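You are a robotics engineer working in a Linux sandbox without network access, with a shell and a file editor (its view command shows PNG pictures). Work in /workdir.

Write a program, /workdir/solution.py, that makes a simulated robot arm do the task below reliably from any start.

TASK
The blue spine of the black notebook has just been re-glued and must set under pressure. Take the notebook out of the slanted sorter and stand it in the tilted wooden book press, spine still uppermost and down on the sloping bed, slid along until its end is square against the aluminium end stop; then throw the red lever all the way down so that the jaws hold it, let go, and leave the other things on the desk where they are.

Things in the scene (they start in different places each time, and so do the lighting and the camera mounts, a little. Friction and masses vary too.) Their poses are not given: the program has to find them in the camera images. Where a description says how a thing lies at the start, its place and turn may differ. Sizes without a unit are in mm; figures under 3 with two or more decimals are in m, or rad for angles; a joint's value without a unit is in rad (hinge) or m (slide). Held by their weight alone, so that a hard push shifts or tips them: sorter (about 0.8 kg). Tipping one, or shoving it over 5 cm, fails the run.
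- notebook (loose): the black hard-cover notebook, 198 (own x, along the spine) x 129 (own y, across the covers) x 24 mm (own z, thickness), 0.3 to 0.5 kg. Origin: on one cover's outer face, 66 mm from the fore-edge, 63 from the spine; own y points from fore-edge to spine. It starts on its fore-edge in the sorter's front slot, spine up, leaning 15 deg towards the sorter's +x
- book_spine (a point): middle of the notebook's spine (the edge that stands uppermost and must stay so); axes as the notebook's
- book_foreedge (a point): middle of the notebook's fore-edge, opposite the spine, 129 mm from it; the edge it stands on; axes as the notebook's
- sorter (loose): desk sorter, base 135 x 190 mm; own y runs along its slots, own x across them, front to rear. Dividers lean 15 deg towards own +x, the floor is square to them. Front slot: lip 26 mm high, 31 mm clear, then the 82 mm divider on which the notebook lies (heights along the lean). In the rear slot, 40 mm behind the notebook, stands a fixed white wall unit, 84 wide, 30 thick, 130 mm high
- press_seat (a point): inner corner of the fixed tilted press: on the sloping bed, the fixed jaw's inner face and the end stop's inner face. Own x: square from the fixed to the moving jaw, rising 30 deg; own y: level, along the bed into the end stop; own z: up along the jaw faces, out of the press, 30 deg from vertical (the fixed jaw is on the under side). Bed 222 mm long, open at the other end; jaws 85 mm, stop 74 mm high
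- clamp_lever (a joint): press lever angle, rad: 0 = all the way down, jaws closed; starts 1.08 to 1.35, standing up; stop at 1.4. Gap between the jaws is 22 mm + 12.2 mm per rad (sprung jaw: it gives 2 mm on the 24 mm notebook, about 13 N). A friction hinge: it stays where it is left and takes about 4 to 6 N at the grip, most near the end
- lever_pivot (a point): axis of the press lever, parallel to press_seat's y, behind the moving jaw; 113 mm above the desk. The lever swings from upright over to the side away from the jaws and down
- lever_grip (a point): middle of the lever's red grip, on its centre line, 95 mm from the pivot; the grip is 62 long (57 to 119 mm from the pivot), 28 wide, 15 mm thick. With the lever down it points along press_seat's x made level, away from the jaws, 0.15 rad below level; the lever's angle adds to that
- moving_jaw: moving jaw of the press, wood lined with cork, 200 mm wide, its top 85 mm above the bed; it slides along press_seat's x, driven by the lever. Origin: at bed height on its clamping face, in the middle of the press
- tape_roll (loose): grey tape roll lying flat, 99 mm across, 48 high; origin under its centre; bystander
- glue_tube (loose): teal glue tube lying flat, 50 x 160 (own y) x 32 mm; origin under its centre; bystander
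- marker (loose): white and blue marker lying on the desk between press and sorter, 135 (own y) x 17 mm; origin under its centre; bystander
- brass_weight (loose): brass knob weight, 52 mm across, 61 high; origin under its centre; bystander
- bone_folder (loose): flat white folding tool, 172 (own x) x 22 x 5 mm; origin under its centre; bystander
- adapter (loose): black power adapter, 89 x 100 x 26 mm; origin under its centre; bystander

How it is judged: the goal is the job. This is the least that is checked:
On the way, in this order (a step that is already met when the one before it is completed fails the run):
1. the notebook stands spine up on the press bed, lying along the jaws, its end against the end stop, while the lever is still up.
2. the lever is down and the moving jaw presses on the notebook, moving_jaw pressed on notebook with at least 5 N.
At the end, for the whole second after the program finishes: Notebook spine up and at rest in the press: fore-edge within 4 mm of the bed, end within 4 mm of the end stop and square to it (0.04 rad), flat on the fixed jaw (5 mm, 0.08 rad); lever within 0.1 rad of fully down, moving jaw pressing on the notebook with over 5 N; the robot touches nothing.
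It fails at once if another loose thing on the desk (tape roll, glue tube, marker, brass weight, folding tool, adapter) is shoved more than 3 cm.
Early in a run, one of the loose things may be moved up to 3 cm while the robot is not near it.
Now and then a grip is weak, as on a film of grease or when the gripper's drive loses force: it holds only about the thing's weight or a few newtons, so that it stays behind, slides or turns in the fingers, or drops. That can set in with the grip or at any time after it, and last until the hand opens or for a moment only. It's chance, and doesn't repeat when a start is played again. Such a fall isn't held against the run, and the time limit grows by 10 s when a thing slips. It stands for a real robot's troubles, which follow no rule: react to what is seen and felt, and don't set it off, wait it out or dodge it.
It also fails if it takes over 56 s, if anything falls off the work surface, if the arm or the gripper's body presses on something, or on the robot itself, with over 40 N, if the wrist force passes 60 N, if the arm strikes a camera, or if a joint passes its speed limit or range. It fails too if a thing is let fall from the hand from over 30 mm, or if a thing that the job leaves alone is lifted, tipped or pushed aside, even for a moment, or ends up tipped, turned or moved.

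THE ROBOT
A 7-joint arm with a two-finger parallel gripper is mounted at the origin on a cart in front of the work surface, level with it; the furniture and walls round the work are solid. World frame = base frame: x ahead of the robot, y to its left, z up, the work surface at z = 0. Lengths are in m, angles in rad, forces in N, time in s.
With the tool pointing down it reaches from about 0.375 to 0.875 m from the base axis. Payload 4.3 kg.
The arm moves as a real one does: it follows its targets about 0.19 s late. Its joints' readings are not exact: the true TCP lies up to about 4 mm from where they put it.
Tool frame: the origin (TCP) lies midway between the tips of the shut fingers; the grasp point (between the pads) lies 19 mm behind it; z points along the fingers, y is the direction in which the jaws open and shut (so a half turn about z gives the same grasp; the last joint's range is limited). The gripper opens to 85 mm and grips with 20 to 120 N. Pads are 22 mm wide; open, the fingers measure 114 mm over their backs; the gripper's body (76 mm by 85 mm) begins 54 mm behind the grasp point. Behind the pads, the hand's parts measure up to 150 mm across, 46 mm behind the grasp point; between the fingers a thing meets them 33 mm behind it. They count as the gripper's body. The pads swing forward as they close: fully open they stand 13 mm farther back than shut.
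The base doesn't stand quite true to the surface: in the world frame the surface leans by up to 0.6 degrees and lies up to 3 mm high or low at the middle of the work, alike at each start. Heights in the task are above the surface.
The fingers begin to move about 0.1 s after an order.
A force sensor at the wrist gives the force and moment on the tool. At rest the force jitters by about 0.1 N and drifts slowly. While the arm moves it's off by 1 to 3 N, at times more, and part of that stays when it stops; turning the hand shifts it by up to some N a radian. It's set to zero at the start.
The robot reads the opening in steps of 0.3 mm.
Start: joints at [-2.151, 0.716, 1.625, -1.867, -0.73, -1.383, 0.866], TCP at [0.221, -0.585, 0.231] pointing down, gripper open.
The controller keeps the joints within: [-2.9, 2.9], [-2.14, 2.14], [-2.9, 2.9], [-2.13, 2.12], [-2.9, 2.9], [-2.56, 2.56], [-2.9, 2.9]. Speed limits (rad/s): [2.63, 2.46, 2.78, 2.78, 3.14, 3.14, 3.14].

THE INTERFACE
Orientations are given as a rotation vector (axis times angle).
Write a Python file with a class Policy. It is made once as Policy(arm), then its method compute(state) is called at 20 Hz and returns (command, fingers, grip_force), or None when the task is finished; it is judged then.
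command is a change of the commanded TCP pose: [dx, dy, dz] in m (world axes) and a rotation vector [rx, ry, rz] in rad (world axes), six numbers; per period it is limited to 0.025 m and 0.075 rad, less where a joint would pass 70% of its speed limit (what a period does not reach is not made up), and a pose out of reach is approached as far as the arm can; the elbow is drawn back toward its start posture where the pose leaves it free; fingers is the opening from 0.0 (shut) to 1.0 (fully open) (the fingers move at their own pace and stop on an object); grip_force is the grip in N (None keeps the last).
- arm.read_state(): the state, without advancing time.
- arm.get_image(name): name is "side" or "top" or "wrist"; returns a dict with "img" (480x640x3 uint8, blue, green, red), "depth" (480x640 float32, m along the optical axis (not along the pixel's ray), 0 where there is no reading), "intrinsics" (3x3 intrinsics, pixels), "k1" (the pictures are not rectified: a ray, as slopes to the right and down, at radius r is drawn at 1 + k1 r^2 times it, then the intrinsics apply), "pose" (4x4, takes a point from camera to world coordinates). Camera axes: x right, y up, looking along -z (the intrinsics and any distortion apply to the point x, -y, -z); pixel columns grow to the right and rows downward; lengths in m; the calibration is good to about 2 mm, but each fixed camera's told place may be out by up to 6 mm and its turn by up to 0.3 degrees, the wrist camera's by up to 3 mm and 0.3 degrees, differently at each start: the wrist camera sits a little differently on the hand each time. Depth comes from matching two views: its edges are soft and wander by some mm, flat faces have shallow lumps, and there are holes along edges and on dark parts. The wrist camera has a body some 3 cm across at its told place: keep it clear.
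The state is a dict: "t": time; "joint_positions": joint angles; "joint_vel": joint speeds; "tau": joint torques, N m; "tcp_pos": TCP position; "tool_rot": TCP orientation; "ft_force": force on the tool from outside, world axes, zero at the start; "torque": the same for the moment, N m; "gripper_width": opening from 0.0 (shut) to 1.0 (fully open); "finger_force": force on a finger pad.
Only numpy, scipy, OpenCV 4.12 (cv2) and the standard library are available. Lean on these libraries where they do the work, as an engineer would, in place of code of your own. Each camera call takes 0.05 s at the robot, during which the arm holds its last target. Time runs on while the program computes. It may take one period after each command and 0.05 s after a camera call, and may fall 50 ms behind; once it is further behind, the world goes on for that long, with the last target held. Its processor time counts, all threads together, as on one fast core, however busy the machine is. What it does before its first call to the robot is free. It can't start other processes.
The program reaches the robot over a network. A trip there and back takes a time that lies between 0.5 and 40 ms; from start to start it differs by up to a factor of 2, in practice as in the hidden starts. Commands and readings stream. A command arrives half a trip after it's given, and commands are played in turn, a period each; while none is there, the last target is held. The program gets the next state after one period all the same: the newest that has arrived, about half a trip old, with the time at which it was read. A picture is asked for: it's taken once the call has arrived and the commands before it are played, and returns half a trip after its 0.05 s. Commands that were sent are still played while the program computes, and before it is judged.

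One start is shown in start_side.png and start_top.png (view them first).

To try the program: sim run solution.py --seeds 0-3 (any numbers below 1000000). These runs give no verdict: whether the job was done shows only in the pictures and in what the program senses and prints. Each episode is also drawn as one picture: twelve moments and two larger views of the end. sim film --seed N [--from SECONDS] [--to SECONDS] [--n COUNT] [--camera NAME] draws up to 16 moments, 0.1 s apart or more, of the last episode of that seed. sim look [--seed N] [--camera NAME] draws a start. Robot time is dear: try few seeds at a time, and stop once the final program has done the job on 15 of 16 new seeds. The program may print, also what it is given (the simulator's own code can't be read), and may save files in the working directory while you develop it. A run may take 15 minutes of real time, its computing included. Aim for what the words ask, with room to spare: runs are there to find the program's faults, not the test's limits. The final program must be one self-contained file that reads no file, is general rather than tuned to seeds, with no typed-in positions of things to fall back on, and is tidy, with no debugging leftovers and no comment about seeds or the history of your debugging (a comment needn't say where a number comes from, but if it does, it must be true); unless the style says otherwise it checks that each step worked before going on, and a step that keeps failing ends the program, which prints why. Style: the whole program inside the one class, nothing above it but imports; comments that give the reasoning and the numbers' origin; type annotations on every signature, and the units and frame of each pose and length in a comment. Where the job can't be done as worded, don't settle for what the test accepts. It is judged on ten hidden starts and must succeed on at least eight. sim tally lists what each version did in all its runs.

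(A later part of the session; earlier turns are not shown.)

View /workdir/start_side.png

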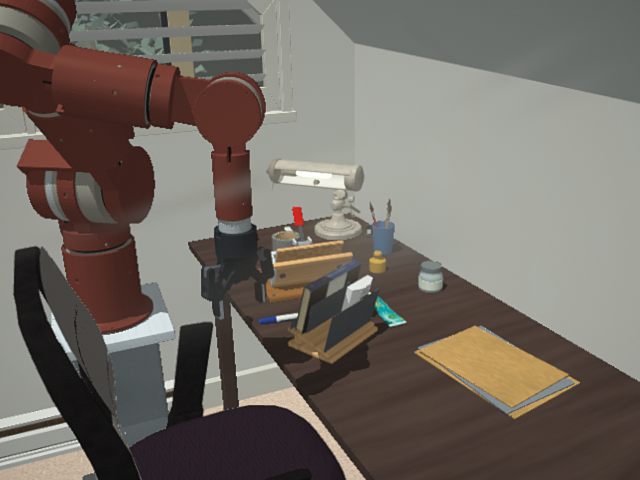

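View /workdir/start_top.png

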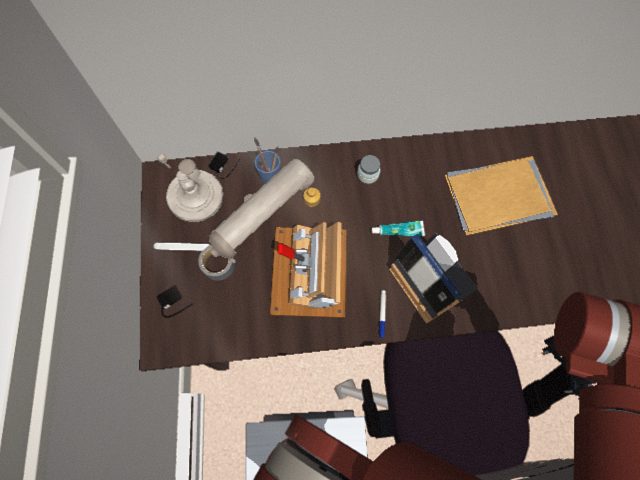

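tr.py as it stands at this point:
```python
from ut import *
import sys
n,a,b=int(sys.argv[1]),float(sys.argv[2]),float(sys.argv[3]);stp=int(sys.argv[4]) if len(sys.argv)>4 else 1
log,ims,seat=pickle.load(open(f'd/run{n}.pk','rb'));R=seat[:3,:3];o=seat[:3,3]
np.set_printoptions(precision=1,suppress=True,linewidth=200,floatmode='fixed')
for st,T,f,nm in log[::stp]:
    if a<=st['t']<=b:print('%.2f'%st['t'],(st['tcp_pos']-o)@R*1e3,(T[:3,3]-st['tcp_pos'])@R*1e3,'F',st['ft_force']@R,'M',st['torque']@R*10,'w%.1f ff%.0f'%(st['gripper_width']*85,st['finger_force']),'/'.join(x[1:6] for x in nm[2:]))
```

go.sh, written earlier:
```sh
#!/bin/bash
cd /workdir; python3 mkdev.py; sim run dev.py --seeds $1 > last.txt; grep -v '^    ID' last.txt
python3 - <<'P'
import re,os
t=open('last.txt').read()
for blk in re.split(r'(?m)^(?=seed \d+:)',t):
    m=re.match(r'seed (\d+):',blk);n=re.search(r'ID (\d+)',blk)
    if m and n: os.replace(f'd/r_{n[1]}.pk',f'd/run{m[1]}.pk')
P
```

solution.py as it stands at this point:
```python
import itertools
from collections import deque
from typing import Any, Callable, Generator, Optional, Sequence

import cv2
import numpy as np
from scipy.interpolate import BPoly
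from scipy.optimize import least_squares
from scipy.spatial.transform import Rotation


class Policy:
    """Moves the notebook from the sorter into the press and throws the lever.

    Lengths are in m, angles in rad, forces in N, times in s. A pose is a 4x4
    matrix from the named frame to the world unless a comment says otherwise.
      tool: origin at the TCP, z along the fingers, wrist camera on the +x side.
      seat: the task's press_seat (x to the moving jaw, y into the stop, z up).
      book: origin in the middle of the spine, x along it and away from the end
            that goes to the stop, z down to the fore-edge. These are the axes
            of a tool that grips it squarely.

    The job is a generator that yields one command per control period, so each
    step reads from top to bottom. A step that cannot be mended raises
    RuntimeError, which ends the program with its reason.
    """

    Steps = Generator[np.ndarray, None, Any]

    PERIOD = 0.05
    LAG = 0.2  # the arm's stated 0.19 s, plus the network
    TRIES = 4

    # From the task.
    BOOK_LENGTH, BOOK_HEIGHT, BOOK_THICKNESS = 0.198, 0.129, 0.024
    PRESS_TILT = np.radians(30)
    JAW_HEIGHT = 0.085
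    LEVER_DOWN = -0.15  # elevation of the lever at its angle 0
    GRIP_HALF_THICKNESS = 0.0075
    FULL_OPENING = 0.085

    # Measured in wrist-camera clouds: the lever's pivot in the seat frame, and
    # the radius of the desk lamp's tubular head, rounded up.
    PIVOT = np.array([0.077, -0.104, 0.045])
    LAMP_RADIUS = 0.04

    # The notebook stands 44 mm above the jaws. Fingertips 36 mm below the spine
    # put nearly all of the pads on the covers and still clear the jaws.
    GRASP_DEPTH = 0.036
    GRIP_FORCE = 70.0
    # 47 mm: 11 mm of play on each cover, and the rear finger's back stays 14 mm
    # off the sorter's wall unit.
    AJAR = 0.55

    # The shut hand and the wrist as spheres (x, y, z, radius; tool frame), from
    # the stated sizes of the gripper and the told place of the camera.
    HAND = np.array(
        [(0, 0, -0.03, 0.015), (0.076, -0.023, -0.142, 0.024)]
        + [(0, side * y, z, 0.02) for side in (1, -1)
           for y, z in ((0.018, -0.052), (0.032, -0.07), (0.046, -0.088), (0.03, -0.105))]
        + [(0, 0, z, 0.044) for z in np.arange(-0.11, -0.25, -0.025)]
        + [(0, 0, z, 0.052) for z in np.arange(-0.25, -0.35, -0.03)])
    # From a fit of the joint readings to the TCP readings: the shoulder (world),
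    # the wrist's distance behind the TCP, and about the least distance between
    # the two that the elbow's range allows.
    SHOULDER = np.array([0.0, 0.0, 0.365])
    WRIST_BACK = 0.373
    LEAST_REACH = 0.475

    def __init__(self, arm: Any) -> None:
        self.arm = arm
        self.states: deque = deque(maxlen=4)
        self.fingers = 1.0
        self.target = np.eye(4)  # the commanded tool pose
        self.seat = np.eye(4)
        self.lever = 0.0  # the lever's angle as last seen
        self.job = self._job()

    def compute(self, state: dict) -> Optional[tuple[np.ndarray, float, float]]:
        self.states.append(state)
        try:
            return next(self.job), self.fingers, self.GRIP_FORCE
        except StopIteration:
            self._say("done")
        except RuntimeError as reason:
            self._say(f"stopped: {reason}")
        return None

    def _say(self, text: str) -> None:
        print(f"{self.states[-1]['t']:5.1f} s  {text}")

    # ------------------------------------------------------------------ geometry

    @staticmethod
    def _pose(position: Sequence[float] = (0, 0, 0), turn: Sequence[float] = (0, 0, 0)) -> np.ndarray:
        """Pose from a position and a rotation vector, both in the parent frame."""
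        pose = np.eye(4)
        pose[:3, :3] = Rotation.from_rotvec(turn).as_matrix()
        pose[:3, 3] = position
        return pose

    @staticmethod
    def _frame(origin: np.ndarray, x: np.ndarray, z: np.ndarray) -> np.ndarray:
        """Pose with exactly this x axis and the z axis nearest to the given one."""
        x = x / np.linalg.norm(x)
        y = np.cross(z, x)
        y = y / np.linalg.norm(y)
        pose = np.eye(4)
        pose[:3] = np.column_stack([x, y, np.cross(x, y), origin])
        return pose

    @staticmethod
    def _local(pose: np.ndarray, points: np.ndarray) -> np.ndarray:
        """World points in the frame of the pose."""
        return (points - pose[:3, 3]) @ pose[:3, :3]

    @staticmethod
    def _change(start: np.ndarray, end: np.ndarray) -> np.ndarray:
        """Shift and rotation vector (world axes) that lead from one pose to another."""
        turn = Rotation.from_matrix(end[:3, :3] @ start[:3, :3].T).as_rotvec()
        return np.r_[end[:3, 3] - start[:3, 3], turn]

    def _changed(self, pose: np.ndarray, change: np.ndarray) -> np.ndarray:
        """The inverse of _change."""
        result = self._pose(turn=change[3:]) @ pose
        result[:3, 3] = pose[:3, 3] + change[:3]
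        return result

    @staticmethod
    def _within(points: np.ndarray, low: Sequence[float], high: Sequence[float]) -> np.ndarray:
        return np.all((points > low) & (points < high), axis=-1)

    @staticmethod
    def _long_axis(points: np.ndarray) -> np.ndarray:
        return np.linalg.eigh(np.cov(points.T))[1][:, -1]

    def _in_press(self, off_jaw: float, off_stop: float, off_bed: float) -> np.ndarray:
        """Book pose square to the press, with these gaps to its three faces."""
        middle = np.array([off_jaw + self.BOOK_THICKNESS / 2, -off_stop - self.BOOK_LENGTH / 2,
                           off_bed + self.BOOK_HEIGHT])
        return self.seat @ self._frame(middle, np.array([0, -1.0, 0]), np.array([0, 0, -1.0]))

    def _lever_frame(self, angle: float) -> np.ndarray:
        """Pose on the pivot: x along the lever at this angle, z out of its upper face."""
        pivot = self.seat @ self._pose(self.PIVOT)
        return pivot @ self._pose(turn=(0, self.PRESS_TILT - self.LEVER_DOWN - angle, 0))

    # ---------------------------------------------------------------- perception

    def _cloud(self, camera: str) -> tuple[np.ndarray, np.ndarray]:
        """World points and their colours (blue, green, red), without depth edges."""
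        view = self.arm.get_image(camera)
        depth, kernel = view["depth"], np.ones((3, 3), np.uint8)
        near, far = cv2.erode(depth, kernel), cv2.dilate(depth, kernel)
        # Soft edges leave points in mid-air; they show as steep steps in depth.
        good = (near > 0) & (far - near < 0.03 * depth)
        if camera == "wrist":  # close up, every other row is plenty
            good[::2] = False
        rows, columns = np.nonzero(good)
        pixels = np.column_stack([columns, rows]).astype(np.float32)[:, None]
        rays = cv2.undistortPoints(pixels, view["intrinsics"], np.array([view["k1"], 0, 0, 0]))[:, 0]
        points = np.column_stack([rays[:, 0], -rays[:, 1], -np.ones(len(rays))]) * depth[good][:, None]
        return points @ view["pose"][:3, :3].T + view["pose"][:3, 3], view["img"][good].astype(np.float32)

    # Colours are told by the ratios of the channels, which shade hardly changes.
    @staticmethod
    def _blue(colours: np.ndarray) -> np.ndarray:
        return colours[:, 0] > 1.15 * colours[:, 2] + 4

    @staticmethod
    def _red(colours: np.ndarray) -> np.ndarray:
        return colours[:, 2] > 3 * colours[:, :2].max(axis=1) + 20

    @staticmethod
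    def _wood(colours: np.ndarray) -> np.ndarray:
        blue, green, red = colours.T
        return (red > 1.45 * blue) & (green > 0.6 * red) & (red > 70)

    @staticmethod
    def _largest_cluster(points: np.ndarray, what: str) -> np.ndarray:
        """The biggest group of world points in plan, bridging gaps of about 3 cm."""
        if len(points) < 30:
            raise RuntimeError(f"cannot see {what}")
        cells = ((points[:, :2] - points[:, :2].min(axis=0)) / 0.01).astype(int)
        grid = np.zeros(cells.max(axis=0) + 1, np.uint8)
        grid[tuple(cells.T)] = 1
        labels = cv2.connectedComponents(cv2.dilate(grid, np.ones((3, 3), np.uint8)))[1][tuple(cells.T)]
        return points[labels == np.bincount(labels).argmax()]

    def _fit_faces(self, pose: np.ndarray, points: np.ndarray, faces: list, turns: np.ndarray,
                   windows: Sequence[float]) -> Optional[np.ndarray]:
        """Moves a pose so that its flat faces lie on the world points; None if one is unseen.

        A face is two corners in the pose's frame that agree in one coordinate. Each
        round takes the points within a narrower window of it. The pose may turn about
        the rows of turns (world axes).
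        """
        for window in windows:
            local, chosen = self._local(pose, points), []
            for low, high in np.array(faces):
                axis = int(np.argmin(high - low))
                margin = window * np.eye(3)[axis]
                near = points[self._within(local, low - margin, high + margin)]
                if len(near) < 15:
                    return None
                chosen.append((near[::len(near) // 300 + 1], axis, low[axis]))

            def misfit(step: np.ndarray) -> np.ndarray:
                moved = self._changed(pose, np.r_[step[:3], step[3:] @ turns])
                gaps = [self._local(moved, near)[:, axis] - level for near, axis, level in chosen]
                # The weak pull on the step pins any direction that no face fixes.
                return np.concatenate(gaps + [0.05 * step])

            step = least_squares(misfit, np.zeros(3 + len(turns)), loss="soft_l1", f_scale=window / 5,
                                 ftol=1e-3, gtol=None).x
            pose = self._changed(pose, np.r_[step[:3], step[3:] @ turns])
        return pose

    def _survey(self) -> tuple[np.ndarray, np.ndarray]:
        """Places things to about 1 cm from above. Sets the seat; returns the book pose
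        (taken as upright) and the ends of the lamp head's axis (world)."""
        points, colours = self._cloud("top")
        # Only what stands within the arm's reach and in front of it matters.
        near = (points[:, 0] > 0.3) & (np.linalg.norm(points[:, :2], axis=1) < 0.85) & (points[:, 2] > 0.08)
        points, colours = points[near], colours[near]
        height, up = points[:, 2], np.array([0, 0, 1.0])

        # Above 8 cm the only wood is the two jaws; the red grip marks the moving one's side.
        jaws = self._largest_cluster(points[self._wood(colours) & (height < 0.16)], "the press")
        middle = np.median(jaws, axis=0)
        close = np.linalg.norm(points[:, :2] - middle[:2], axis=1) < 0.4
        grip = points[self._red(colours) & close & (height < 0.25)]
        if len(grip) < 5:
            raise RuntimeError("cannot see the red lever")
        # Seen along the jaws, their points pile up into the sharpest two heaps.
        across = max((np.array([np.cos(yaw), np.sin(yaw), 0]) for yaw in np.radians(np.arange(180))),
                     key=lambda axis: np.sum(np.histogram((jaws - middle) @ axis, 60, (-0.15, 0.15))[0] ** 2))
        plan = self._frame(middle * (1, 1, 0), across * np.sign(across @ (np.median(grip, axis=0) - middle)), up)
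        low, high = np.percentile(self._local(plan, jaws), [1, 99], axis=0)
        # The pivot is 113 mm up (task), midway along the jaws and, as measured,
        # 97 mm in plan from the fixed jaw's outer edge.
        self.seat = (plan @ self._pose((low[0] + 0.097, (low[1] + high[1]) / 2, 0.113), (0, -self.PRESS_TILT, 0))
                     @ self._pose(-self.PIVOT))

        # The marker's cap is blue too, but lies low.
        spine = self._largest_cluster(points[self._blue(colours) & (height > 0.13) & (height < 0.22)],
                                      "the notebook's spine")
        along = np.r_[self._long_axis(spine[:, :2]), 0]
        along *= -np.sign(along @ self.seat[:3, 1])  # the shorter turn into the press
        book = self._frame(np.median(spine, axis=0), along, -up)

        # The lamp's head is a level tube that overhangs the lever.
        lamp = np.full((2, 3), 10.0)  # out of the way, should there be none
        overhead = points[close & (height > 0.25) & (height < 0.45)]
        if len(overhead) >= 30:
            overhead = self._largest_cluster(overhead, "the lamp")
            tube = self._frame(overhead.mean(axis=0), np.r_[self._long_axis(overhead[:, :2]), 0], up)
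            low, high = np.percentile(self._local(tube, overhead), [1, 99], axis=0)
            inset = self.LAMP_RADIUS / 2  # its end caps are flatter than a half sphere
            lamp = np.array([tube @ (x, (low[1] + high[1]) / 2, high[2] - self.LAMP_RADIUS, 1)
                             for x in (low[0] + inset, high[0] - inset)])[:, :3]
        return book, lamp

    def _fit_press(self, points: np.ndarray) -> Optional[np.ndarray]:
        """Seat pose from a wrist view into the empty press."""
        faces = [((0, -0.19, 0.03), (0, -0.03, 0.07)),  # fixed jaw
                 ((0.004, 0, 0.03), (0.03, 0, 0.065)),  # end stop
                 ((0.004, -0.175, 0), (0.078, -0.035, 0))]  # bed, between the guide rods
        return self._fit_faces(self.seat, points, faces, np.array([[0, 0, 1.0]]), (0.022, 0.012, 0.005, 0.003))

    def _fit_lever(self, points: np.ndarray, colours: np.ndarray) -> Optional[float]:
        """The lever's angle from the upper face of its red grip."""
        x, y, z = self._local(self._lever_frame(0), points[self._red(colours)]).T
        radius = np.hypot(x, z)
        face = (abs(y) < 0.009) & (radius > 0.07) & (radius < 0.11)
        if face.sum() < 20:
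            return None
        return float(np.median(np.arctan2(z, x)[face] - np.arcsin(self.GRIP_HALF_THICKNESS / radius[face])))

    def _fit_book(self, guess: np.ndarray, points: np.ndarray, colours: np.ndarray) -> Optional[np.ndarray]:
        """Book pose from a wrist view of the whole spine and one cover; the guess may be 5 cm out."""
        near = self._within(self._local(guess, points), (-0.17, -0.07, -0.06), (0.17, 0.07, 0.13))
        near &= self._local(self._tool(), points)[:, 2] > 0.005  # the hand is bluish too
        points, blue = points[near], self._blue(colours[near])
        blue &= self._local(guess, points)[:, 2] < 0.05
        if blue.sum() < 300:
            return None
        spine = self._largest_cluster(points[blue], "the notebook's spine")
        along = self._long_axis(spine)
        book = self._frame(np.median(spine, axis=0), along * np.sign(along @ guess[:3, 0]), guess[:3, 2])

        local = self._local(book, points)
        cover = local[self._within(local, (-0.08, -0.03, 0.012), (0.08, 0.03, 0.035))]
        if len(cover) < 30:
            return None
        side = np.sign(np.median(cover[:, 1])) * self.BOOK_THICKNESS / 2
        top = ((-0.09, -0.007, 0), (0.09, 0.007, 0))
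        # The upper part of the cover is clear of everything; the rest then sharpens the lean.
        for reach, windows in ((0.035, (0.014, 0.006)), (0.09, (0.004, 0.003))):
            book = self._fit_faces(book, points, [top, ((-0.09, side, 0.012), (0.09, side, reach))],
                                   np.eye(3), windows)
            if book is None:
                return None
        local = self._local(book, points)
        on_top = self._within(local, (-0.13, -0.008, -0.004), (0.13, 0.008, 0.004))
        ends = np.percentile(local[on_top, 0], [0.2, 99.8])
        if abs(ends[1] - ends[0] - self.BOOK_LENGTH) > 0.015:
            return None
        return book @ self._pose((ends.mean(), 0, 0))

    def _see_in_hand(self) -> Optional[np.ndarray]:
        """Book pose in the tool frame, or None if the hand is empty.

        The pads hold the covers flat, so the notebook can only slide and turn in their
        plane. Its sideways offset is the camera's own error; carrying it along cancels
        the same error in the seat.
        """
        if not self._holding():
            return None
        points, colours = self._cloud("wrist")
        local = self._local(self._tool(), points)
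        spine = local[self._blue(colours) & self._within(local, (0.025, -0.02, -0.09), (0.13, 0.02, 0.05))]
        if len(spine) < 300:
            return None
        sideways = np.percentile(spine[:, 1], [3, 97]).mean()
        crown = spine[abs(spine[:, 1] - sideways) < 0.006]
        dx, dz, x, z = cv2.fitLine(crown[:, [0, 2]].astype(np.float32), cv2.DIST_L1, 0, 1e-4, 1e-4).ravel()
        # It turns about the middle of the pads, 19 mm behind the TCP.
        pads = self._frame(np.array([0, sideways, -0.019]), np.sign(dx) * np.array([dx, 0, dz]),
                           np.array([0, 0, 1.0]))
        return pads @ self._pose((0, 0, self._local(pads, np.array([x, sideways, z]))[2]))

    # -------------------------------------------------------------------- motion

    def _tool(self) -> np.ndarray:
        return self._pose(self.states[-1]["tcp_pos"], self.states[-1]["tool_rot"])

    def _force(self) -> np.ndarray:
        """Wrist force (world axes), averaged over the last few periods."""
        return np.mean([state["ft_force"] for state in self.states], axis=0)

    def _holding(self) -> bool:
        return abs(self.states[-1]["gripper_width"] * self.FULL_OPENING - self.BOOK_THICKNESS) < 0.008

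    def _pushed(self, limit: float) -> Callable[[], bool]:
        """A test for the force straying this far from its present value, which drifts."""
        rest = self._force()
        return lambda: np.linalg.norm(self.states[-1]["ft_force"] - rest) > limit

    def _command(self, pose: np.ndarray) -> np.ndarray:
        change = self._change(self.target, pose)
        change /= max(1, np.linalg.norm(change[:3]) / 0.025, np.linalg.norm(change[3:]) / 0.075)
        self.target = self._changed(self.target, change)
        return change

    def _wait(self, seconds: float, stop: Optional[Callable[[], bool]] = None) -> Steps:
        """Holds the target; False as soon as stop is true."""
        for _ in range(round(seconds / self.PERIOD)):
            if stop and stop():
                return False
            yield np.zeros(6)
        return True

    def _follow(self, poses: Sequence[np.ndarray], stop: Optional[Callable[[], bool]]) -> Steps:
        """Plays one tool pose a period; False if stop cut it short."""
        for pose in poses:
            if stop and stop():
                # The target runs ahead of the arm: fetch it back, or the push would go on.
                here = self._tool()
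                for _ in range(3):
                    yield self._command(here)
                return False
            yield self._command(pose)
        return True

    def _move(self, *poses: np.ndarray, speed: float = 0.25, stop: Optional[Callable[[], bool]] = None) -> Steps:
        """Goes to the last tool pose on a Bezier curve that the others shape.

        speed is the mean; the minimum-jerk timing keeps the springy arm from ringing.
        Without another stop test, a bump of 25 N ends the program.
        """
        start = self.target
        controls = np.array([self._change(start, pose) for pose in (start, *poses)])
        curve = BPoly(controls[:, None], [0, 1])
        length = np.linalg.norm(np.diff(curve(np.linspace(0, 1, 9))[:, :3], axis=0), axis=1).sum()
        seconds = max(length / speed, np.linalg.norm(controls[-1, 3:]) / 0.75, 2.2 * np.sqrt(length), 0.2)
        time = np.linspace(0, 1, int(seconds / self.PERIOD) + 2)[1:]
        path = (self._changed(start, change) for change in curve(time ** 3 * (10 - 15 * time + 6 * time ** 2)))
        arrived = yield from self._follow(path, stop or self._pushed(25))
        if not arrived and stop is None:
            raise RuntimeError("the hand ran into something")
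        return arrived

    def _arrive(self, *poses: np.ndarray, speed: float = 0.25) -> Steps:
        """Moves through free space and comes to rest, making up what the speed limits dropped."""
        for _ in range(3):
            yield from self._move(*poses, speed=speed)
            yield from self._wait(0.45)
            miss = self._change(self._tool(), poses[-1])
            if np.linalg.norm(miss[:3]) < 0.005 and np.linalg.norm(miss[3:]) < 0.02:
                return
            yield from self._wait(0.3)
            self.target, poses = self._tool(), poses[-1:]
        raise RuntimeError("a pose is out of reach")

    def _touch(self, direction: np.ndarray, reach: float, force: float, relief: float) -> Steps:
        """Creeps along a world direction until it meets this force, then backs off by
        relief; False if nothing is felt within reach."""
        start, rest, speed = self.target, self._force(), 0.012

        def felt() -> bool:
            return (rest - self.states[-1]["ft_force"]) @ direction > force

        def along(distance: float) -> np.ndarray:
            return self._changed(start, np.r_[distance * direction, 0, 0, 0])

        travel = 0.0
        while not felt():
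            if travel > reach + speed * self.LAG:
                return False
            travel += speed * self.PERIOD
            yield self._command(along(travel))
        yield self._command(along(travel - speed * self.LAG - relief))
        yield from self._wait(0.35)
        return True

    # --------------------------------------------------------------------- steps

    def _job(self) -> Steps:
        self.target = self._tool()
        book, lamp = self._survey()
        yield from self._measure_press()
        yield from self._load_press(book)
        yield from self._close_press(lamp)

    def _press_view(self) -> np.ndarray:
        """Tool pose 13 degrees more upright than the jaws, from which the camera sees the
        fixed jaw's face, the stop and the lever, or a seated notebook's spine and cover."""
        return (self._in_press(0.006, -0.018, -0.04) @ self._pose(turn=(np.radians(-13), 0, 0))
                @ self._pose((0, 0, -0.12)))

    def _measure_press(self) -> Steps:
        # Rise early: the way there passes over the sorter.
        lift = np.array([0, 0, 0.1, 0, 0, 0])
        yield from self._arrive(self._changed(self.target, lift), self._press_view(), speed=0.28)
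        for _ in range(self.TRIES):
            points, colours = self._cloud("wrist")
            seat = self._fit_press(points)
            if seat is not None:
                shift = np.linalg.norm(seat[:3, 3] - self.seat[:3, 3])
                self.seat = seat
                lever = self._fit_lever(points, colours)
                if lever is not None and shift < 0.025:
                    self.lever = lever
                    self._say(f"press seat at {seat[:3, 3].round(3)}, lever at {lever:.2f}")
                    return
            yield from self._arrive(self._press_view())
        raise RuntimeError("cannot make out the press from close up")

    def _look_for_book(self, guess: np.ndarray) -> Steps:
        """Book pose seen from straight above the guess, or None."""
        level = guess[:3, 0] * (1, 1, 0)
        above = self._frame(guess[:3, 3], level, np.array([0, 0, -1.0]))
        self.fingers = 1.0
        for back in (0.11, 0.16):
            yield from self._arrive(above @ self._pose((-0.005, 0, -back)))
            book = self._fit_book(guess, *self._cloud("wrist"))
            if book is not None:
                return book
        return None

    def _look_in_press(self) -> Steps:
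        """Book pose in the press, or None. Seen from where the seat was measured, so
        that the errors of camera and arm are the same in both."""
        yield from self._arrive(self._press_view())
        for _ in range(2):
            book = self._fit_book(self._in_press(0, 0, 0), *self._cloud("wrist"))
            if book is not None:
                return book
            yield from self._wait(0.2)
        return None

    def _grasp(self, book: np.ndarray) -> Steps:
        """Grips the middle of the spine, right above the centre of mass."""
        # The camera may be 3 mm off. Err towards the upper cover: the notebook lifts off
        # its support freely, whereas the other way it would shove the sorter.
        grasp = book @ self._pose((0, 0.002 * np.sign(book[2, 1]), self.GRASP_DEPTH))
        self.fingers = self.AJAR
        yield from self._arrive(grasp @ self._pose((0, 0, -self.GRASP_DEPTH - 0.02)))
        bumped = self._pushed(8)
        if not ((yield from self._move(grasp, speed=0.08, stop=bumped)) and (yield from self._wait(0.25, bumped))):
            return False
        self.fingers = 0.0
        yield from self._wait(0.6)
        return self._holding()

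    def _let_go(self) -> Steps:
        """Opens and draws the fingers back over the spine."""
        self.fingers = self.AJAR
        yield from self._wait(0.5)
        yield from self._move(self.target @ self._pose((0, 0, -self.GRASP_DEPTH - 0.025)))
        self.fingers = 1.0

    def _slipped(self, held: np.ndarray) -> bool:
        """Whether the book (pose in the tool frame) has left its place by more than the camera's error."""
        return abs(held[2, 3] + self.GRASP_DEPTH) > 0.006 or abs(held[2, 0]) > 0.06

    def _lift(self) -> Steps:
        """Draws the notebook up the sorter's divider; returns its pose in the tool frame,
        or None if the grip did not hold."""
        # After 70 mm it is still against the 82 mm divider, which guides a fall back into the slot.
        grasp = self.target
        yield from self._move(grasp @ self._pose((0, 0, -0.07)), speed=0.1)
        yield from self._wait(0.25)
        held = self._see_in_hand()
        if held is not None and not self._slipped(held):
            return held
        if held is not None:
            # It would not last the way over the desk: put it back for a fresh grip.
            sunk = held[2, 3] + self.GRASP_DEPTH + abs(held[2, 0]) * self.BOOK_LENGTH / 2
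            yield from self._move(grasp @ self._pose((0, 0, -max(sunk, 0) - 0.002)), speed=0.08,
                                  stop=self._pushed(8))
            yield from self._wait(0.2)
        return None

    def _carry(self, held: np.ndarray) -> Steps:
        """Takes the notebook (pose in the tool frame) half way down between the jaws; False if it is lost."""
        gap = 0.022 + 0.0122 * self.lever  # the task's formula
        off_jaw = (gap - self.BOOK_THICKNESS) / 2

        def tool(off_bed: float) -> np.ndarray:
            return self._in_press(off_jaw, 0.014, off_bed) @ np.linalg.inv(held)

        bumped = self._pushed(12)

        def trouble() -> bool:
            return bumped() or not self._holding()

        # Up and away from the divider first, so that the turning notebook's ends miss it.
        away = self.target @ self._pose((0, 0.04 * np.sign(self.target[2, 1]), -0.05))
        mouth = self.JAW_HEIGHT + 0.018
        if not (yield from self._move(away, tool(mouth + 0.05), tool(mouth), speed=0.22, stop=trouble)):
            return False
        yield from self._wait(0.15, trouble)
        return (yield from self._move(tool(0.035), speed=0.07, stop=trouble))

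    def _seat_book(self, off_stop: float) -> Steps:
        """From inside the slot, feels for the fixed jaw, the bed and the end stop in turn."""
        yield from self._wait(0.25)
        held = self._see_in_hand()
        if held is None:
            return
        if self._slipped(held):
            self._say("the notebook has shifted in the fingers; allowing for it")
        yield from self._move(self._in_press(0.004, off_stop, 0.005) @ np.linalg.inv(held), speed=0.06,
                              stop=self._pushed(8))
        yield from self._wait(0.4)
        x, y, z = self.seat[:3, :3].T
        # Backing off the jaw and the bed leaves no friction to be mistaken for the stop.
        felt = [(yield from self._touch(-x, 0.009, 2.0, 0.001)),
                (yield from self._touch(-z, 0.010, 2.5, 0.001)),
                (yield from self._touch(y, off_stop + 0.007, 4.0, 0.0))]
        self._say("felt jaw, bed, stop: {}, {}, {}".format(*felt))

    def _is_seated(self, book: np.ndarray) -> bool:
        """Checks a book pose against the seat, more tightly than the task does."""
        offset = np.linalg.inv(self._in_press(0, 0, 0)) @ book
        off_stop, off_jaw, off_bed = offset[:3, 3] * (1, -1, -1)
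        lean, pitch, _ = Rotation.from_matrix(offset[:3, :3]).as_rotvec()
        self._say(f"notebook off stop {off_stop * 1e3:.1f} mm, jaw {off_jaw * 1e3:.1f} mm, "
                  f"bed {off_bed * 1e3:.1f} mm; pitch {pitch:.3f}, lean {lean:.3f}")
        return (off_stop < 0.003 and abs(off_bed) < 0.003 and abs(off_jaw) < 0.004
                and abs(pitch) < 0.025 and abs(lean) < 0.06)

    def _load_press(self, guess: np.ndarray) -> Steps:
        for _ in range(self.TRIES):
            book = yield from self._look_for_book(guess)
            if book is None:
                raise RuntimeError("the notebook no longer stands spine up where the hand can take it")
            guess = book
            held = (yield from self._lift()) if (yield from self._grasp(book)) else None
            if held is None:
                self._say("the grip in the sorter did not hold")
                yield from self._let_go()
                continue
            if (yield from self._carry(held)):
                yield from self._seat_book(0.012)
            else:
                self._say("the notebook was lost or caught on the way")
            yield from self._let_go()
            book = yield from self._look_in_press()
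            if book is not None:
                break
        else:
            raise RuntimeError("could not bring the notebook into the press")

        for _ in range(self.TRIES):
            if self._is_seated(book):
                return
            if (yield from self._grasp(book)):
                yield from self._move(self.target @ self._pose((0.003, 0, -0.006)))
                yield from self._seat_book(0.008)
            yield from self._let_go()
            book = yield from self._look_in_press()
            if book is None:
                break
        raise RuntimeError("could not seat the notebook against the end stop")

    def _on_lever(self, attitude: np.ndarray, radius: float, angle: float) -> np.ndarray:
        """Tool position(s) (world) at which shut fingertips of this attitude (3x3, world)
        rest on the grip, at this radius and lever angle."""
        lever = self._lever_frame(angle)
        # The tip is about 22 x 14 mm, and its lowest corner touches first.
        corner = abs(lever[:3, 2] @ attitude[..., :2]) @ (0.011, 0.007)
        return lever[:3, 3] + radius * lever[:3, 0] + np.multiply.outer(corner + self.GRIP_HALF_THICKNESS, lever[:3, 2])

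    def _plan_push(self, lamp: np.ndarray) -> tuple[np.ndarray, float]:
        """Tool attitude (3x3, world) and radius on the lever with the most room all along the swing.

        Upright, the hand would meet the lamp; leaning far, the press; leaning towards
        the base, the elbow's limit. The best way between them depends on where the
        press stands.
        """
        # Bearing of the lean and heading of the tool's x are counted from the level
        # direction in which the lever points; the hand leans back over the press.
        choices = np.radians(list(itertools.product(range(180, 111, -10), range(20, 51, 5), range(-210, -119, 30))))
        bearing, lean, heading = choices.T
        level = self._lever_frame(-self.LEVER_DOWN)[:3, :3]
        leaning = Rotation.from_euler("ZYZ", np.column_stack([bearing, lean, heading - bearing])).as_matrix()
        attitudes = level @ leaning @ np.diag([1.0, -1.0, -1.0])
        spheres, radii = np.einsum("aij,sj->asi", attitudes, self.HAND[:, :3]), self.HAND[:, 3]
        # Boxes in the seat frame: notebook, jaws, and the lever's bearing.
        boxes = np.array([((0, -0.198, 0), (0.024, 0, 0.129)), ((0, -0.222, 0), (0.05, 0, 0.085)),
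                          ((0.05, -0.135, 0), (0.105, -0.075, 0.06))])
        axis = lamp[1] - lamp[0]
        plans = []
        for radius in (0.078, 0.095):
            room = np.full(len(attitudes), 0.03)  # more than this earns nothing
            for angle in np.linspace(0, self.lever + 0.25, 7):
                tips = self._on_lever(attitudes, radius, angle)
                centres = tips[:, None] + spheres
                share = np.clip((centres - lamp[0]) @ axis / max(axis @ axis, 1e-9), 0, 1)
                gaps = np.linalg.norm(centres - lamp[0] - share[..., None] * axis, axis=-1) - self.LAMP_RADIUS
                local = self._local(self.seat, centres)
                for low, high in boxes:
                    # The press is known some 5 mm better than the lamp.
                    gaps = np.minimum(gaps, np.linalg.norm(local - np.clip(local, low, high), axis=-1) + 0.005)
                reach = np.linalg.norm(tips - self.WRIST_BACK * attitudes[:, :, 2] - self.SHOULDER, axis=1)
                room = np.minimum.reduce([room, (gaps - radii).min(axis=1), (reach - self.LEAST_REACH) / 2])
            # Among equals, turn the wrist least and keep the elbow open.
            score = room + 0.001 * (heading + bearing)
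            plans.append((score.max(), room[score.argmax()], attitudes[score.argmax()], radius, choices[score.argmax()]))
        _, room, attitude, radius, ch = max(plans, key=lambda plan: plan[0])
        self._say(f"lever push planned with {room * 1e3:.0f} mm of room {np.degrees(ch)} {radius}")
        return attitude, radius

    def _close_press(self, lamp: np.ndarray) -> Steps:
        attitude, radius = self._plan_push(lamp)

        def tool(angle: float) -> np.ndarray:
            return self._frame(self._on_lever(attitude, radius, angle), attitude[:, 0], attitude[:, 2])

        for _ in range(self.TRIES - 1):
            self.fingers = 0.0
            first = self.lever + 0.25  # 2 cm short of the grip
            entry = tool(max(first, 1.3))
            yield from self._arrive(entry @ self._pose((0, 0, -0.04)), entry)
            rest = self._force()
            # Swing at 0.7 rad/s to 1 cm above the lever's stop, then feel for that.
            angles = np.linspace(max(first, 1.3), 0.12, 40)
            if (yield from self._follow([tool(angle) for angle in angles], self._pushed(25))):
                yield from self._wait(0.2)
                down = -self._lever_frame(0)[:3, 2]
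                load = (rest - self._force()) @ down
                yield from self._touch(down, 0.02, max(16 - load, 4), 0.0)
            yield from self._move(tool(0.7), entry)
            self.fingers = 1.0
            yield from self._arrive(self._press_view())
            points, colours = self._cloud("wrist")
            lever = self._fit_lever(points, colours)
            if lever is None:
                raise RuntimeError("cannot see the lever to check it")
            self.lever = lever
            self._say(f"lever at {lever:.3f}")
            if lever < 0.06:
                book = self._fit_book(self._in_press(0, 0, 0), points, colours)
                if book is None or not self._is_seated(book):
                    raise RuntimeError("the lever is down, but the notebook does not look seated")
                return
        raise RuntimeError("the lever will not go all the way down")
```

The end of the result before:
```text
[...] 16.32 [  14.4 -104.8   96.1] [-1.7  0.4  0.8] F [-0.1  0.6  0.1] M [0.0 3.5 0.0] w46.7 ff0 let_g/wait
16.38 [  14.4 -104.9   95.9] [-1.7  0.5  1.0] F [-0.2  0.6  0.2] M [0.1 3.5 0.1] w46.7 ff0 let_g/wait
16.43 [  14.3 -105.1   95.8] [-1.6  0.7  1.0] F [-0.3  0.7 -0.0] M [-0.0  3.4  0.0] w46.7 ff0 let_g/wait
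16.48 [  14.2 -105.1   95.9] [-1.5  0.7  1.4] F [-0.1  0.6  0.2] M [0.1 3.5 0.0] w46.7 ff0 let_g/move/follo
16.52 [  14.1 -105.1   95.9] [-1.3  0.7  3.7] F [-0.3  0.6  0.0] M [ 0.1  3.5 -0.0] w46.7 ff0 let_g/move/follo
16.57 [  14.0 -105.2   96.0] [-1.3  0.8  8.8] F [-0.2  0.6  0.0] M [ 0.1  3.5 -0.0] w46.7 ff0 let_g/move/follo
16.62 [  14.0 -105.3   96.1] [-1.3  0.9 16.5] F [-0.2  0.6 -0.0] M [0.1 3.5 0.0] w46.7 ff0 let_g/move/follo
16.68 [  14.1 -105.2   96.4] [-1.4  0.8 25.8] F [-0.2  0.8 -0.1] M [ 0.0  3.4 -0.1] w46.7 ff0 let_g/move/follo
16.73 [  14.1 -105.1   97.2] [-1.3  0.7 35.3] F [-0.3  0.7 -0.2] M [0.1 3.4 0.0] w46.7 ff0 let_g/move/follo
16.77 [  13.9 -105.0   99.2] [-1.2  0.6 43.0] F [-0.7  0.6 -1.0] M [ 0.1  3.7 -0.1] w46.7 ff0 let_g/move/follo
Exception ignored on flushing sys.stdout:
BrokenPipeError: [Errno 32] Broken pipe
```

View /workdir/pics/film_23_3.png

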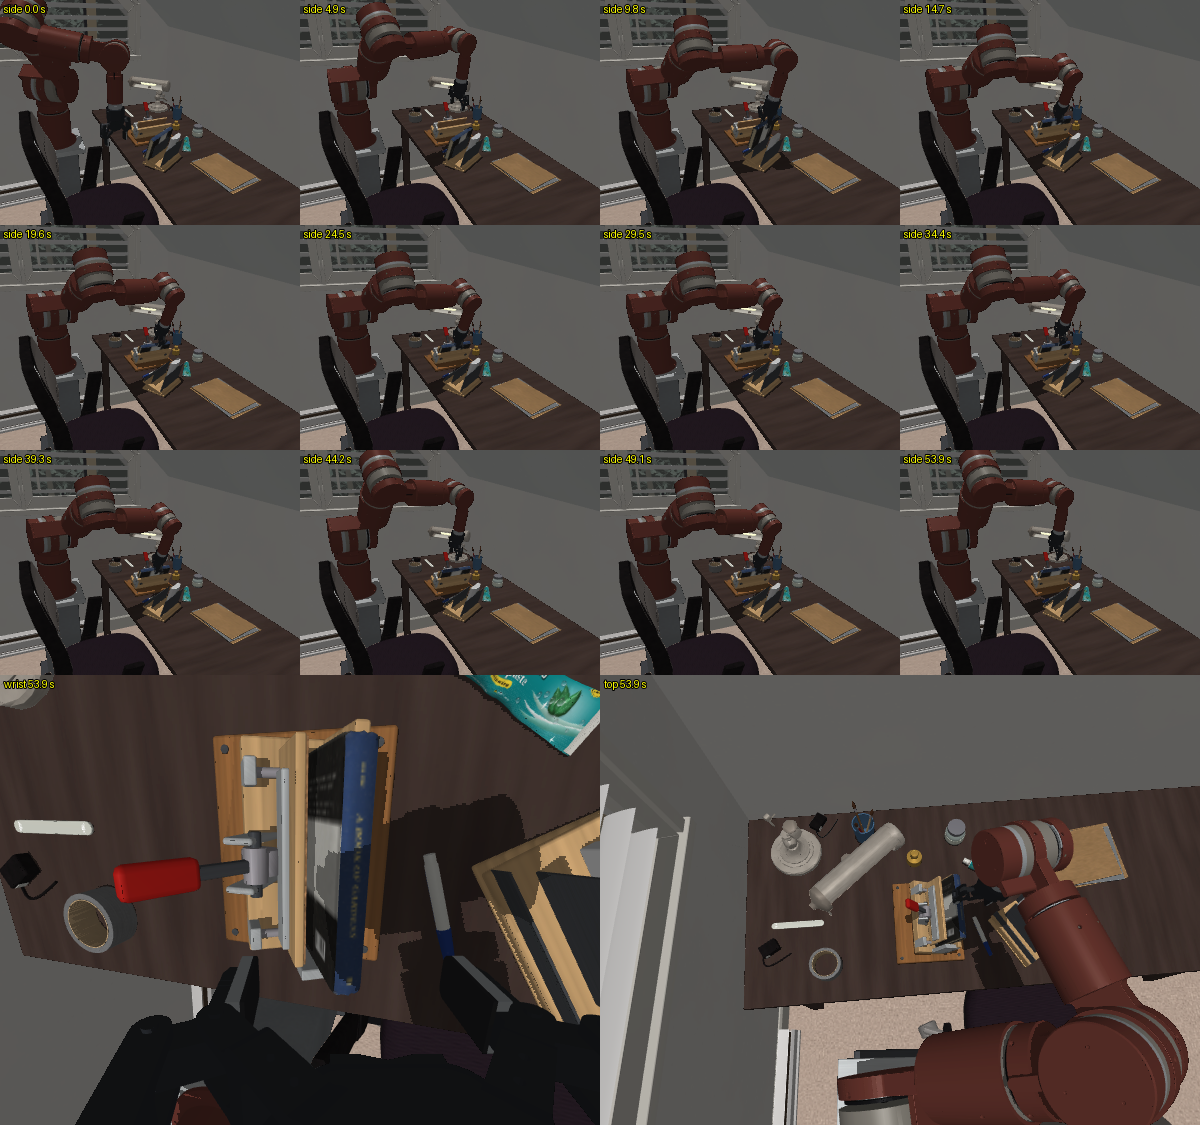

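```bash
cd /workdir; python3 - <<'E'
s=open('solution.py').read()
def rep(a,b,n=1):
    global s
    assert s.count(a)>=1,a
    s=s.replace(a,b)
rep('''    BOOK_LENGTH, BOOK_HEIGHT, BOOK_THICKNESS = 0.198, 0.129, 0.024
''','''    BOOK_LENGTH, BOOK_THICKNESS = 0.198, 0.024
''')
rep('''    # Measured in wrist-camera clouds: the lever's pivot in the seat frame, and
    # the radius of the desk lamp's tubular head, rounded up.
''','''    # Measured in wrist-camera clouds: a seated spine's height above the bed (129 mm
    # by the task), the lever's pivot in the seat frame, and the radius of the desk
    # lamp's tubular head, rounded up.
    BOOK_HEIGHT = 0.131
''')
rep('''    GRIP_FORCE = 70.0
''','''    # A firm grip for carrying; a light one in the slot, where it gives before the
    # stiff arm can overload the wrist.
    FIRM, LIGHT = 70.0, 25.0
''')
rep("self.fingers = 1.0\n        self.target = np.eye(4)","self.fingers, self.grip = 1.0, self.FIRM\n        self.target = np.eye(4)")
rep("self.fingers, self.GRIP_FORCE","self.fingers, self.grip")
rep("2.2 * np.sqrt(length), 0.2)","3 * np.sqrt(length), 0.3)")
a=s.index("    def _touch(");b=s.index("    # --------------------------------------------------------------------- steps")
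s=s[:a]+'''    def _touch(self, direction: np.ndarray, reach: float, force: float) -> Steps:
        """Creeps along a world direction until it meets this force; False if nothing
        is felt within reach. The heavy arm's impact grows with speed, hence 8 mm/s."""
        start, rest, speed = self.target, self._force(), 0.008
        travel = 0.0
        while (rest - self.states[-1]["ft_force"]) @ direction < force:
            if travel > reach + speed * self.LAG:
                return False
            travel += speed * self.PERIOD
            yield self._command(self._changed(start, np.r_[travel * direction, 0, 0, 0]))
        return True

'''+s[b:]
rep('''        self.fingers = self.AJAR
        yield from self._wait(0.5)
''','''        self.fingers = self.AJAR
        yield from self._wait(0.4)
''')
rep("        self.fingers = 0.0\n        yield from self._wait(0.6)","        self.fingers, self.grip = 0.0, self.FIRM\n        yield from self._wait(0.5)")
a=s.index("    def _seat_book(");b=s.index("    def _is_seated")
s=s[:a]+'''    def _seat_book(self, off_stop: float) -> Steps:
        """From inside the slot, slides the notebook until the end stop is felt.

        It hovers 3 to 4 mm off the bed and the fixed jaw, where no friction can be
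        mistaken for the stop. Once let go, its weight settles it on both.
        """
        yield from self._wait(0.25)
        held = self._see_in_hand()
        if held is None:
            return
        if self._slipped(held):
            self._say("the notebook has shifted in the fingers; allowing for it")
        self.grip = self.LIGHT
        bumped = self._pushed(6)
        if (yield from self._move(self._in_press(0.003, off_stop, 0.004) @ np.linalg.inv(held), speed=0.035,
                                  stop=bumped)):
            yield from self._wait(0.4, bumped)
        if not (yield from self._touch(self.seat[:3, 1], off_stop + 0.006, 3.0)):
            self._say("the end stop was not felt")

'''+s[b:]
rep("max(16 - load, 4), 0.0)","max(15 - load, 4))")
rep("_seat_book(0.012)","_seat_book(0.010)")
rep("_seat_book(0.008)","_seat_book(0.006)")
open('solution.py','w').write(s)
E
./go.sh 3; python3 tr.py 3 13 40 2 | cut -c1-150 | grep -E "seat_|let_g/wait|touch|^[0-9.]+ .* (follo|wait)$"
```

```text
seed 3: ran (26.04 s, 1.52 s of it while the program computed)
  peaks (forces smoothed over 0.04 s; joint_speed as a share of its limit): {'wrist_N': 39.52, 'joint_speed': 0.45}
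  printed:
      4.0 s  press seat at [ 0.465 -0.165  0.035], lever at 1.19
       held [  0.1  -0.6 -35.4] 0.003
       held [  0.   -0.9 -35.3] 0.0
     18.4 s  notebook off stop 2.2 mm, jaw -0.6 mm, bed -0.1 mm; pitch -0.004, lean 0.003
     18.4 s  lever push planned with 30 mm of room [ 180.   20. -150.] 0.095
     24.7 s  stopped: the hand ran into something
seed 3 drawn, picture: /workdir/pics/film_24_3.png
1 run
13.16 [  18.3 -114.2  130.7] [-0.6  1.2 -0.5] F [-2.4  0.6 -4.1] M [ 0.0  8.5 -0.1] w22.5 ff69 seat_/move/follo
13.26 [  19.6 -115.0  130.4] [-2.2  2.2 -2.2] F [-2.6  0.8 -4.1] M [0.1 8.4 0.0] w22.5 ff69 seat_/move/follo
13.36 [  19.4 -114.9  129.9] [-2.5  2.7 -5.8] F [-2.3  0.5 -3.8] M [ 0.1  8.5 -0.1] w22.5 ff69 seat_/move/follo
13.46 [  18.3 -114.0  129.0] [ -2.0   2.5 -10.7] F [-2.4  0.2 -3.7] M [-0.1  8.6 -0.0] w22.5 ff69 seat_/move/follo
13.56 [  17.1 -111.9  126.2] [ -1.6   1.3 -14.3] F [-2.8  1.2 -4.1] M [ 0.6  8.7 -0.0] w22.5 ff69 seat_/move/follo
13.66 [  16.7 -111.7  121.4] [ -1.9   1.8 -15.2] F [-2.3  0.4 -3.6] M [0.1 8.7 0.1] w22.5 ff69 seat_/move/follo
13.76 [  16.8 -111.5  115.5] [ -2.4   2.2 -13.5] F [-2.4  1.1 -3.4] M [ 0.1  8.6 -0.0] w22.5 ff69 seat_/move/follo
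13.86 [  16.6 -110.9  109.9] [-2.4  1.8 -9.8] F [-2.6  0.7 -3.9] M [ 0.1  8.4 -0.0] w22.5 ff69 seat_/move/follo
13.96 [  15.2 -109.8  105.0] [-1.2  0.8 -5.3] F [-2.2  0.8 -3.9] M [0.1 8.7 0.1] w22.5 ff69 seat_/move/follo
14.06 [  14.0 -108.8  101.9] [ 0.1 -0.2 -2.2] F [-2.3  1.5 -4.1] M [0.2 8.9 0.0] w22.5 ff69 seat_/wait
14.16 [  13.5 -108.5  100.6] [ 0.6 -0.5 -0.9] F [-2.1  0.8 -4.1] M [0.1 8.5 0.0] w22.5 ff69 seat_/wait
14.26 [  12.9 -108.4  100.1] [ 1.1 -0.6 -0.4] F [-2.3  0.7 -4.1] M [0.1 8.6 0.0] w22.5 ff69 seat_/wait
14.36 [  12.8 -108.6   99.7] [ 1.3 -0.4  0.0] F [-2.5  0.7 -4.0] M [ 0.1  8.9 -0.1] w22.5 ff69 seat_/wait
14.46 [  13.9 -109.5   99.6] [0.2 1.3 0.1] F [-2.3  0.6 -4.1] M [0.1 8.6 0.0] w22.5 ff69 seat_/touch
14.56 [  14.9 -110.3   99.7] [-0.8  2.9  0.0] F [-2.3  0.6 -4.2] M [-0.0  8.5  0.1] w22.5 ff69 seat_/touch
14.66 [  14.8 -110.1   99.9] [-0.7  3.5 -0.1] F [-2.4  0.9 -4.1] M [ 0.1  8.5 -0.0] w22.5 ff69 seat_/touch
14.76 [  14.4 -109.1   99.9] [-0.3  3.3 -0.2] F [-2.2  0.9 -4.2] M [ 0.2  8.7 -0.0] w22.5 ff69 seat_/touch
14.86 [  14.1 -107.7  100.1] [ 0.0  2.7 -0.3] F [-2.7  0.8 -3.8] M [0.1 8.7 0.0] w22.5 ff69 seat_/touch
14.96 [  14.0 -106.5  100.2] [ 0.1  2.3 -0.5] F [-2.3  0.8 -4.2] M [ 0.3  8.7 -0.0] w22.5 ff69 seat_/touch
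15.06 [  14.1 -105.8  100.2] [-0.0  2.4 -0.5] F [-2.5  0.9 -3.8] M [ 0.1  8.6 -0.1] w22.5 ff69 seat_/touch
15.16 [  14.1 -104.9  100.2] [-0.0  2.3 -0.5] F [-2.3  0.6 -3.7] M [ 0.1  8.6 -0.1] w22.5 ff69 seat_/touch
15.26 [  14.1 -104.1  100.1] [-0.1  2.3 -0.4] F [-2.4  0.8 -3.9] M [0.1 8.6 0.0] w22.5 ff69 seat_/touch
15.36 [  14.1 -103.2  100.1] [-0.0  2.2 -0.4] F [-2.3  0.6 -3.9] M [ 0.1  8.6 -0.0] w22.5 ff69 seat_/touch
15.46 [  14.1 -102.3  100.1] [-0.0  2.1 -0.4] F [-2.5  0.5 -4.0] M [0.1 8.7 0.0] w22.5 ff69 seat_/touch
15.56 [  14.1 -101.4  100.1] [-0.0  2.0 -0.4] F [-2.5  0.3 -3.9] M [0.1 8.6 0.0] w22.5 ff69 seat_/touch
15.66 [  14.1 -100.5  100.1] [ 0.0  1.9 -0.4] F [-2.3  0.2 -3.7] M [ 0.1  8.7 -0.0] w22.5 ff69 seat_/touch
15.76 [ 14.1 -99.6 100.1] [ 0.0  1.8 -0.4] F [-2.5  0.1 -3.9] M [0.1 8.6 0.1] w22.5 ff69 seat_/touch
15.86 [ 14.0 -98.7 100.1] [ 0.0  1.7 -0.4] F [-2.5  0.4 -4.0] M [0.1 8.5 0.0] w22.5 ff69 seat_/touch
15.96 [ 14.0 -97.7 100.1] [ 0.1  1.5 -0.4] F [-2.5  0.2 -3.8] M [-0.3  8.6  0.0] w22.5 ff69 seat_/touch
16.06 [ 14.0 -97.4 100.5] [ 0.1  1.2 -0.8] F [ -2.4 -11.1  -1.3] M [-23.8   8.0  -0.8] w22.5 ff69 let_g/wait
16.16 [ 14.0 -96.9 100.8] [ 0.0  0.7 -1.1] F [-0.3 -0.2  0.4] M [-0.5  3.6  0.0] w26.0 ff0 let_g/wait
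16.26 [ 14.1 -95.9 100.4] [ 0.0 -0.3 -0.7] F [0.1 0.5 0.5] M [0.1 3.4 0.0] w40.8 ff0 let_g/wait
16.36 [ 14.2 -95.5 100.1] [-0.1 -0.7 -0.4] F [-0.2  0.6  0.2] M [0.1 3.5 0.0] w46.7 ff0 let_g/wait
20.32 [ 133.6 -106.1  124.4] [ 1.8  2.1 -2.4] F [-0.1  0.3 -0.2] M [ 0.0  2.4 -0.0] w0.0 ff0 follo
20.43 [ 132.8 -105.0  124.6] [ 8.1  1.0 -7.2] F [-0.4  0.5 -0.1] M [ 0.1  2.5 -0.1] w0.0 ff0 follo
20.52 [ 133.9 -104.5  123.6] [ 12.0   0.5 -11.1] F [-0.3 -0.1  0.1] M [-0.1  2.5  0.0] w0.0 ff0 follo
20.62 [ 136.6 -102.2  120.7] [ 14.1  -1.8 -13.6] F [-0.7  0.3 -0.2] M [ 0.2  2.7 -0.0] w0.0 ff0 follo
20.73 [ 140.9 -102.3  116.0] [ 14.2  -1.7 -14.7] F [-0.1  0.9  0.0] M [-0.0  2.5  0.0] w0.0 ff0 follo
20.82 [ 146.3 -102.7  110.3] [ 12.6  -1.3 -15.1] F [-0.4  0.3 -0.2] M [0.0 2.4 0.0] w0.0 ff0 follo
20.93 [ 151.9 -103.3  104.3] [ 10.5  -0.7 -15.5] F [ 0.0 -0.8  0.3] M [-0.0  2.4  0.0] w0.0 ff0 follo
21.02 [ 156.5 -103.7   98.4] [  8.9  -0.3 -16.3] F [-3.6  1.6  0.9] M [ 2.4  9.8 -0.3] w-0.0 ff1 follo
21.12 [ 160.8 -104.1   92.5] [  7.1   0.1 -17.3] F [-3.4  1.1  1.4] M [ 2.2  9.5 -0.3] w-0.0 ff1 follo
21.23 [ 165.3 -104.8   86.4] [  4.5   0.8 -18.2] F [-2.9  1.1  1.8] M [ 1.9  9.0 -0.2] w-0.0 ff1 follo
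21.32 [ 168.6 -105.1   79.6] [  2.6   1.1 -18.7] F [-2.7  1.1  1.5] M [ 2.2  8.4 -0.3] w-0.0 ff1 follo
21.43 [ 170.1 -104.9   72.3] [  2.0   0.9 -18.6] F [2.5 0.2 3.5] M [-0.0 -1.4 -0.0] w0.0 ff2 follo
21.52 [ 171.2 -104.7   64.8] [  1.2   0.7 -18.4] F [ 2.3 -0.7  3.4] M [-1.5 -1.7  0.2] w0.0 ff2 follo
21.62 [ 172.0 -104.5   57.4] [  0.1   0.5 -18.5] F [ 2.7 -0.9  3.3] M [-2.1 -2.2  0.3] w0.0 ff2 follo
21.73 [ 172.6 -104.5   50.1] [ -1.0   0.5 -17.5] F [ 3.3 -1.6  3.6] M [-2.6 -2.7  0.4] w0.0 ff2 follo
21.82 [ 172.5 -104.4   42.8] [ -1.7   0.4 -15.7] F [ 2.7 -1.1  3.1] M [-2.6 -2.8  0.4] w0.0 ff1 follo
21.93 [ 171.8 -104.1   36.0] [ -2.2   0.1 -14.4] F [ 2.7 -1.7  2.3] M [-3.7 -1.9  0.5] w0.0 ff1 follo
22.02 [ 171.0 -104.0   30.1] [ -2.9   0.0 -13.9] F [ 2.5 -1.1  2.4] M [-2.4 -1.7  0.5] w-0.0 ff2 follo
22.12 [ 170.1 -104.1   24.7] [ -3.7   0.1 -13.9] F [ 2.0 -0.1  2.7] M [-0.3 -1.6  0.0] w-0.0 ff2 follo
22.23 [ 168.7 -104.1   19.3] [ -4.4   0.1 -13.8] F [2.7 0.3 2.6] M [ 0.4 -2.2 -0.1] w-0.0 ff2 follo
22.32 [ 167.0 -104.1   13.9] [-2.8  0.1 -8.4] F [3.2 0.5 2.4] M [ 0.2 -1.9 -0.1] w-0.0 ff2 wait
22.43 [ 165.2 -103.9    8.9] [-0.9 -0.1 -3.3] F [ 1.8 -0.8  2.6] M [-1.9 -0.0  0.4] w-0.0 ff2 wait
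22.52 [ 164.2 -103.7    6.1] [-0.4 -0.3 -1.2] F [-0.2 -2.5  3.1] M [-4.6  3.6  1.1] w-0.0 ff1 touch
22.62 [ 164.2 -103.8    5.8] [-0.9 -0.2 -1.5] F [-0.5 -0.8  3.0] M [-1.7  4.5  0.4] w-0.0 ff1 touch
22.73 [ 164.1 -104.2    5.9] [-1.3  0.2 -2.2] F [0.6 2.3 2.8] M [ 4.4  2.2 -1.0] w0.0 ff1 touch
22.82 [ 163.7 -104.2    5.6] [-1.4  0.2 -2.6] F [3.1 2.6 1.9] M [ 4.6 -2.9 -1.1] w0.0 ff2 touch
22.93 [ 163.2 -104.1    4.8] [-1.4  0.1 -2.3] F [4.0 1.5 1.8] M [ 3.1 -4.4 -0.7] w-0.0 ff2 touch
23.02 [ 162.7 -104.1    3.9] [-1.4  0.1 -2.1] F [4.3 1.4 1.4] M [ 3.1 -5.3 -0.7] w-0.0 ff2 touch
23.12 [ 162.3 -104.1    3.1] [-1.5  0.1 -1.9] F [4.6 1.8 1.5] M [ 3.7 -5.9 -0.9] w-0.0 ff2 touch
23.23 [ 161.8 -104.2    2.4] [-1.5  0.2 -1.9] F [5.1 1.4 1.3] M [ 3.3 -6.5 -0.8] w-0.0 ff2 touch
23.32 [ 161.3 -104.2    1.8] [-1.5  0.2 -1.9] F [5.4 1.1 1.2] M [ 2.7 -7.5 -0.7] w-0.0 ff2 touch
23.43 [ 160.7 -104.2    1.2] [-1.4  0.2 -2.0] F [5.4 0.9 1.0] M [ 2.3 -7.9 -0.6] w-0.0 ff2 touch
23.52 [ 160.2 -104.2    0.6] [-1.4  0.2 -2.0] F [5.9 0.8 0.8] M [ 1.9 -8.3 -0.5] w-0.0 ff2 touch
23.62 [ 159.7 -104.2    0.0] [-1.4  0.2 -2.0] F [6.0 0.5 0.9] M [ 1.5 -8.7 -0.4] w-0.0 ff2 touch
23.73 [ 159.2 -104.2   -0.6] [-1.4  0.2 -2.0] F [6.7 0.7 0.7] M [  1.4 -10.0  -0.4] w-0.0 ff2 touch
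23.82 [ 158.7 -104.2   -1.3] [-1.4  0.2 -1.9] F [7.1 0.7 0.8] M [  1.5 -10.6  -0.4] w-0.0 ff2 touch
23.93 [ 158.3 -104.2   -1.9] [-1.5  0.2 -1.9] F [7.5 1.0 0.8] M [  1.5 -10.8  -0.4] w-0.0 ff2 touch
24.02 [ 157.8 -104.3   -2.5] [-1.5  0.3 -1.9] F [7.8 0.7 0.7] M [  1.5 -11.4  -0.4] w-0.0 ff3 touch
24.12 [ 157.3 -104.3   -3.2] [-1.5  0.3 -1.9] F [7.8 0.8 0.7] M [  1.5 -11.7  -0.4] w-0.0 ff3 touch
24.23 [ 156.9 -104.3   -3.8] [-1.6  0.3 -1.9] F [7.5 1.1 0.7] M [  1.5 -11.6  -0.4] w-0.0 ff3 touch
24.32 [ 156.4 -104.3   -4.4] [-1.6  0.3 -1.9] F [8.7 1.2 0.9] M [  1.8 -13.7  -0.5] w-0.0 ff3 touch
```

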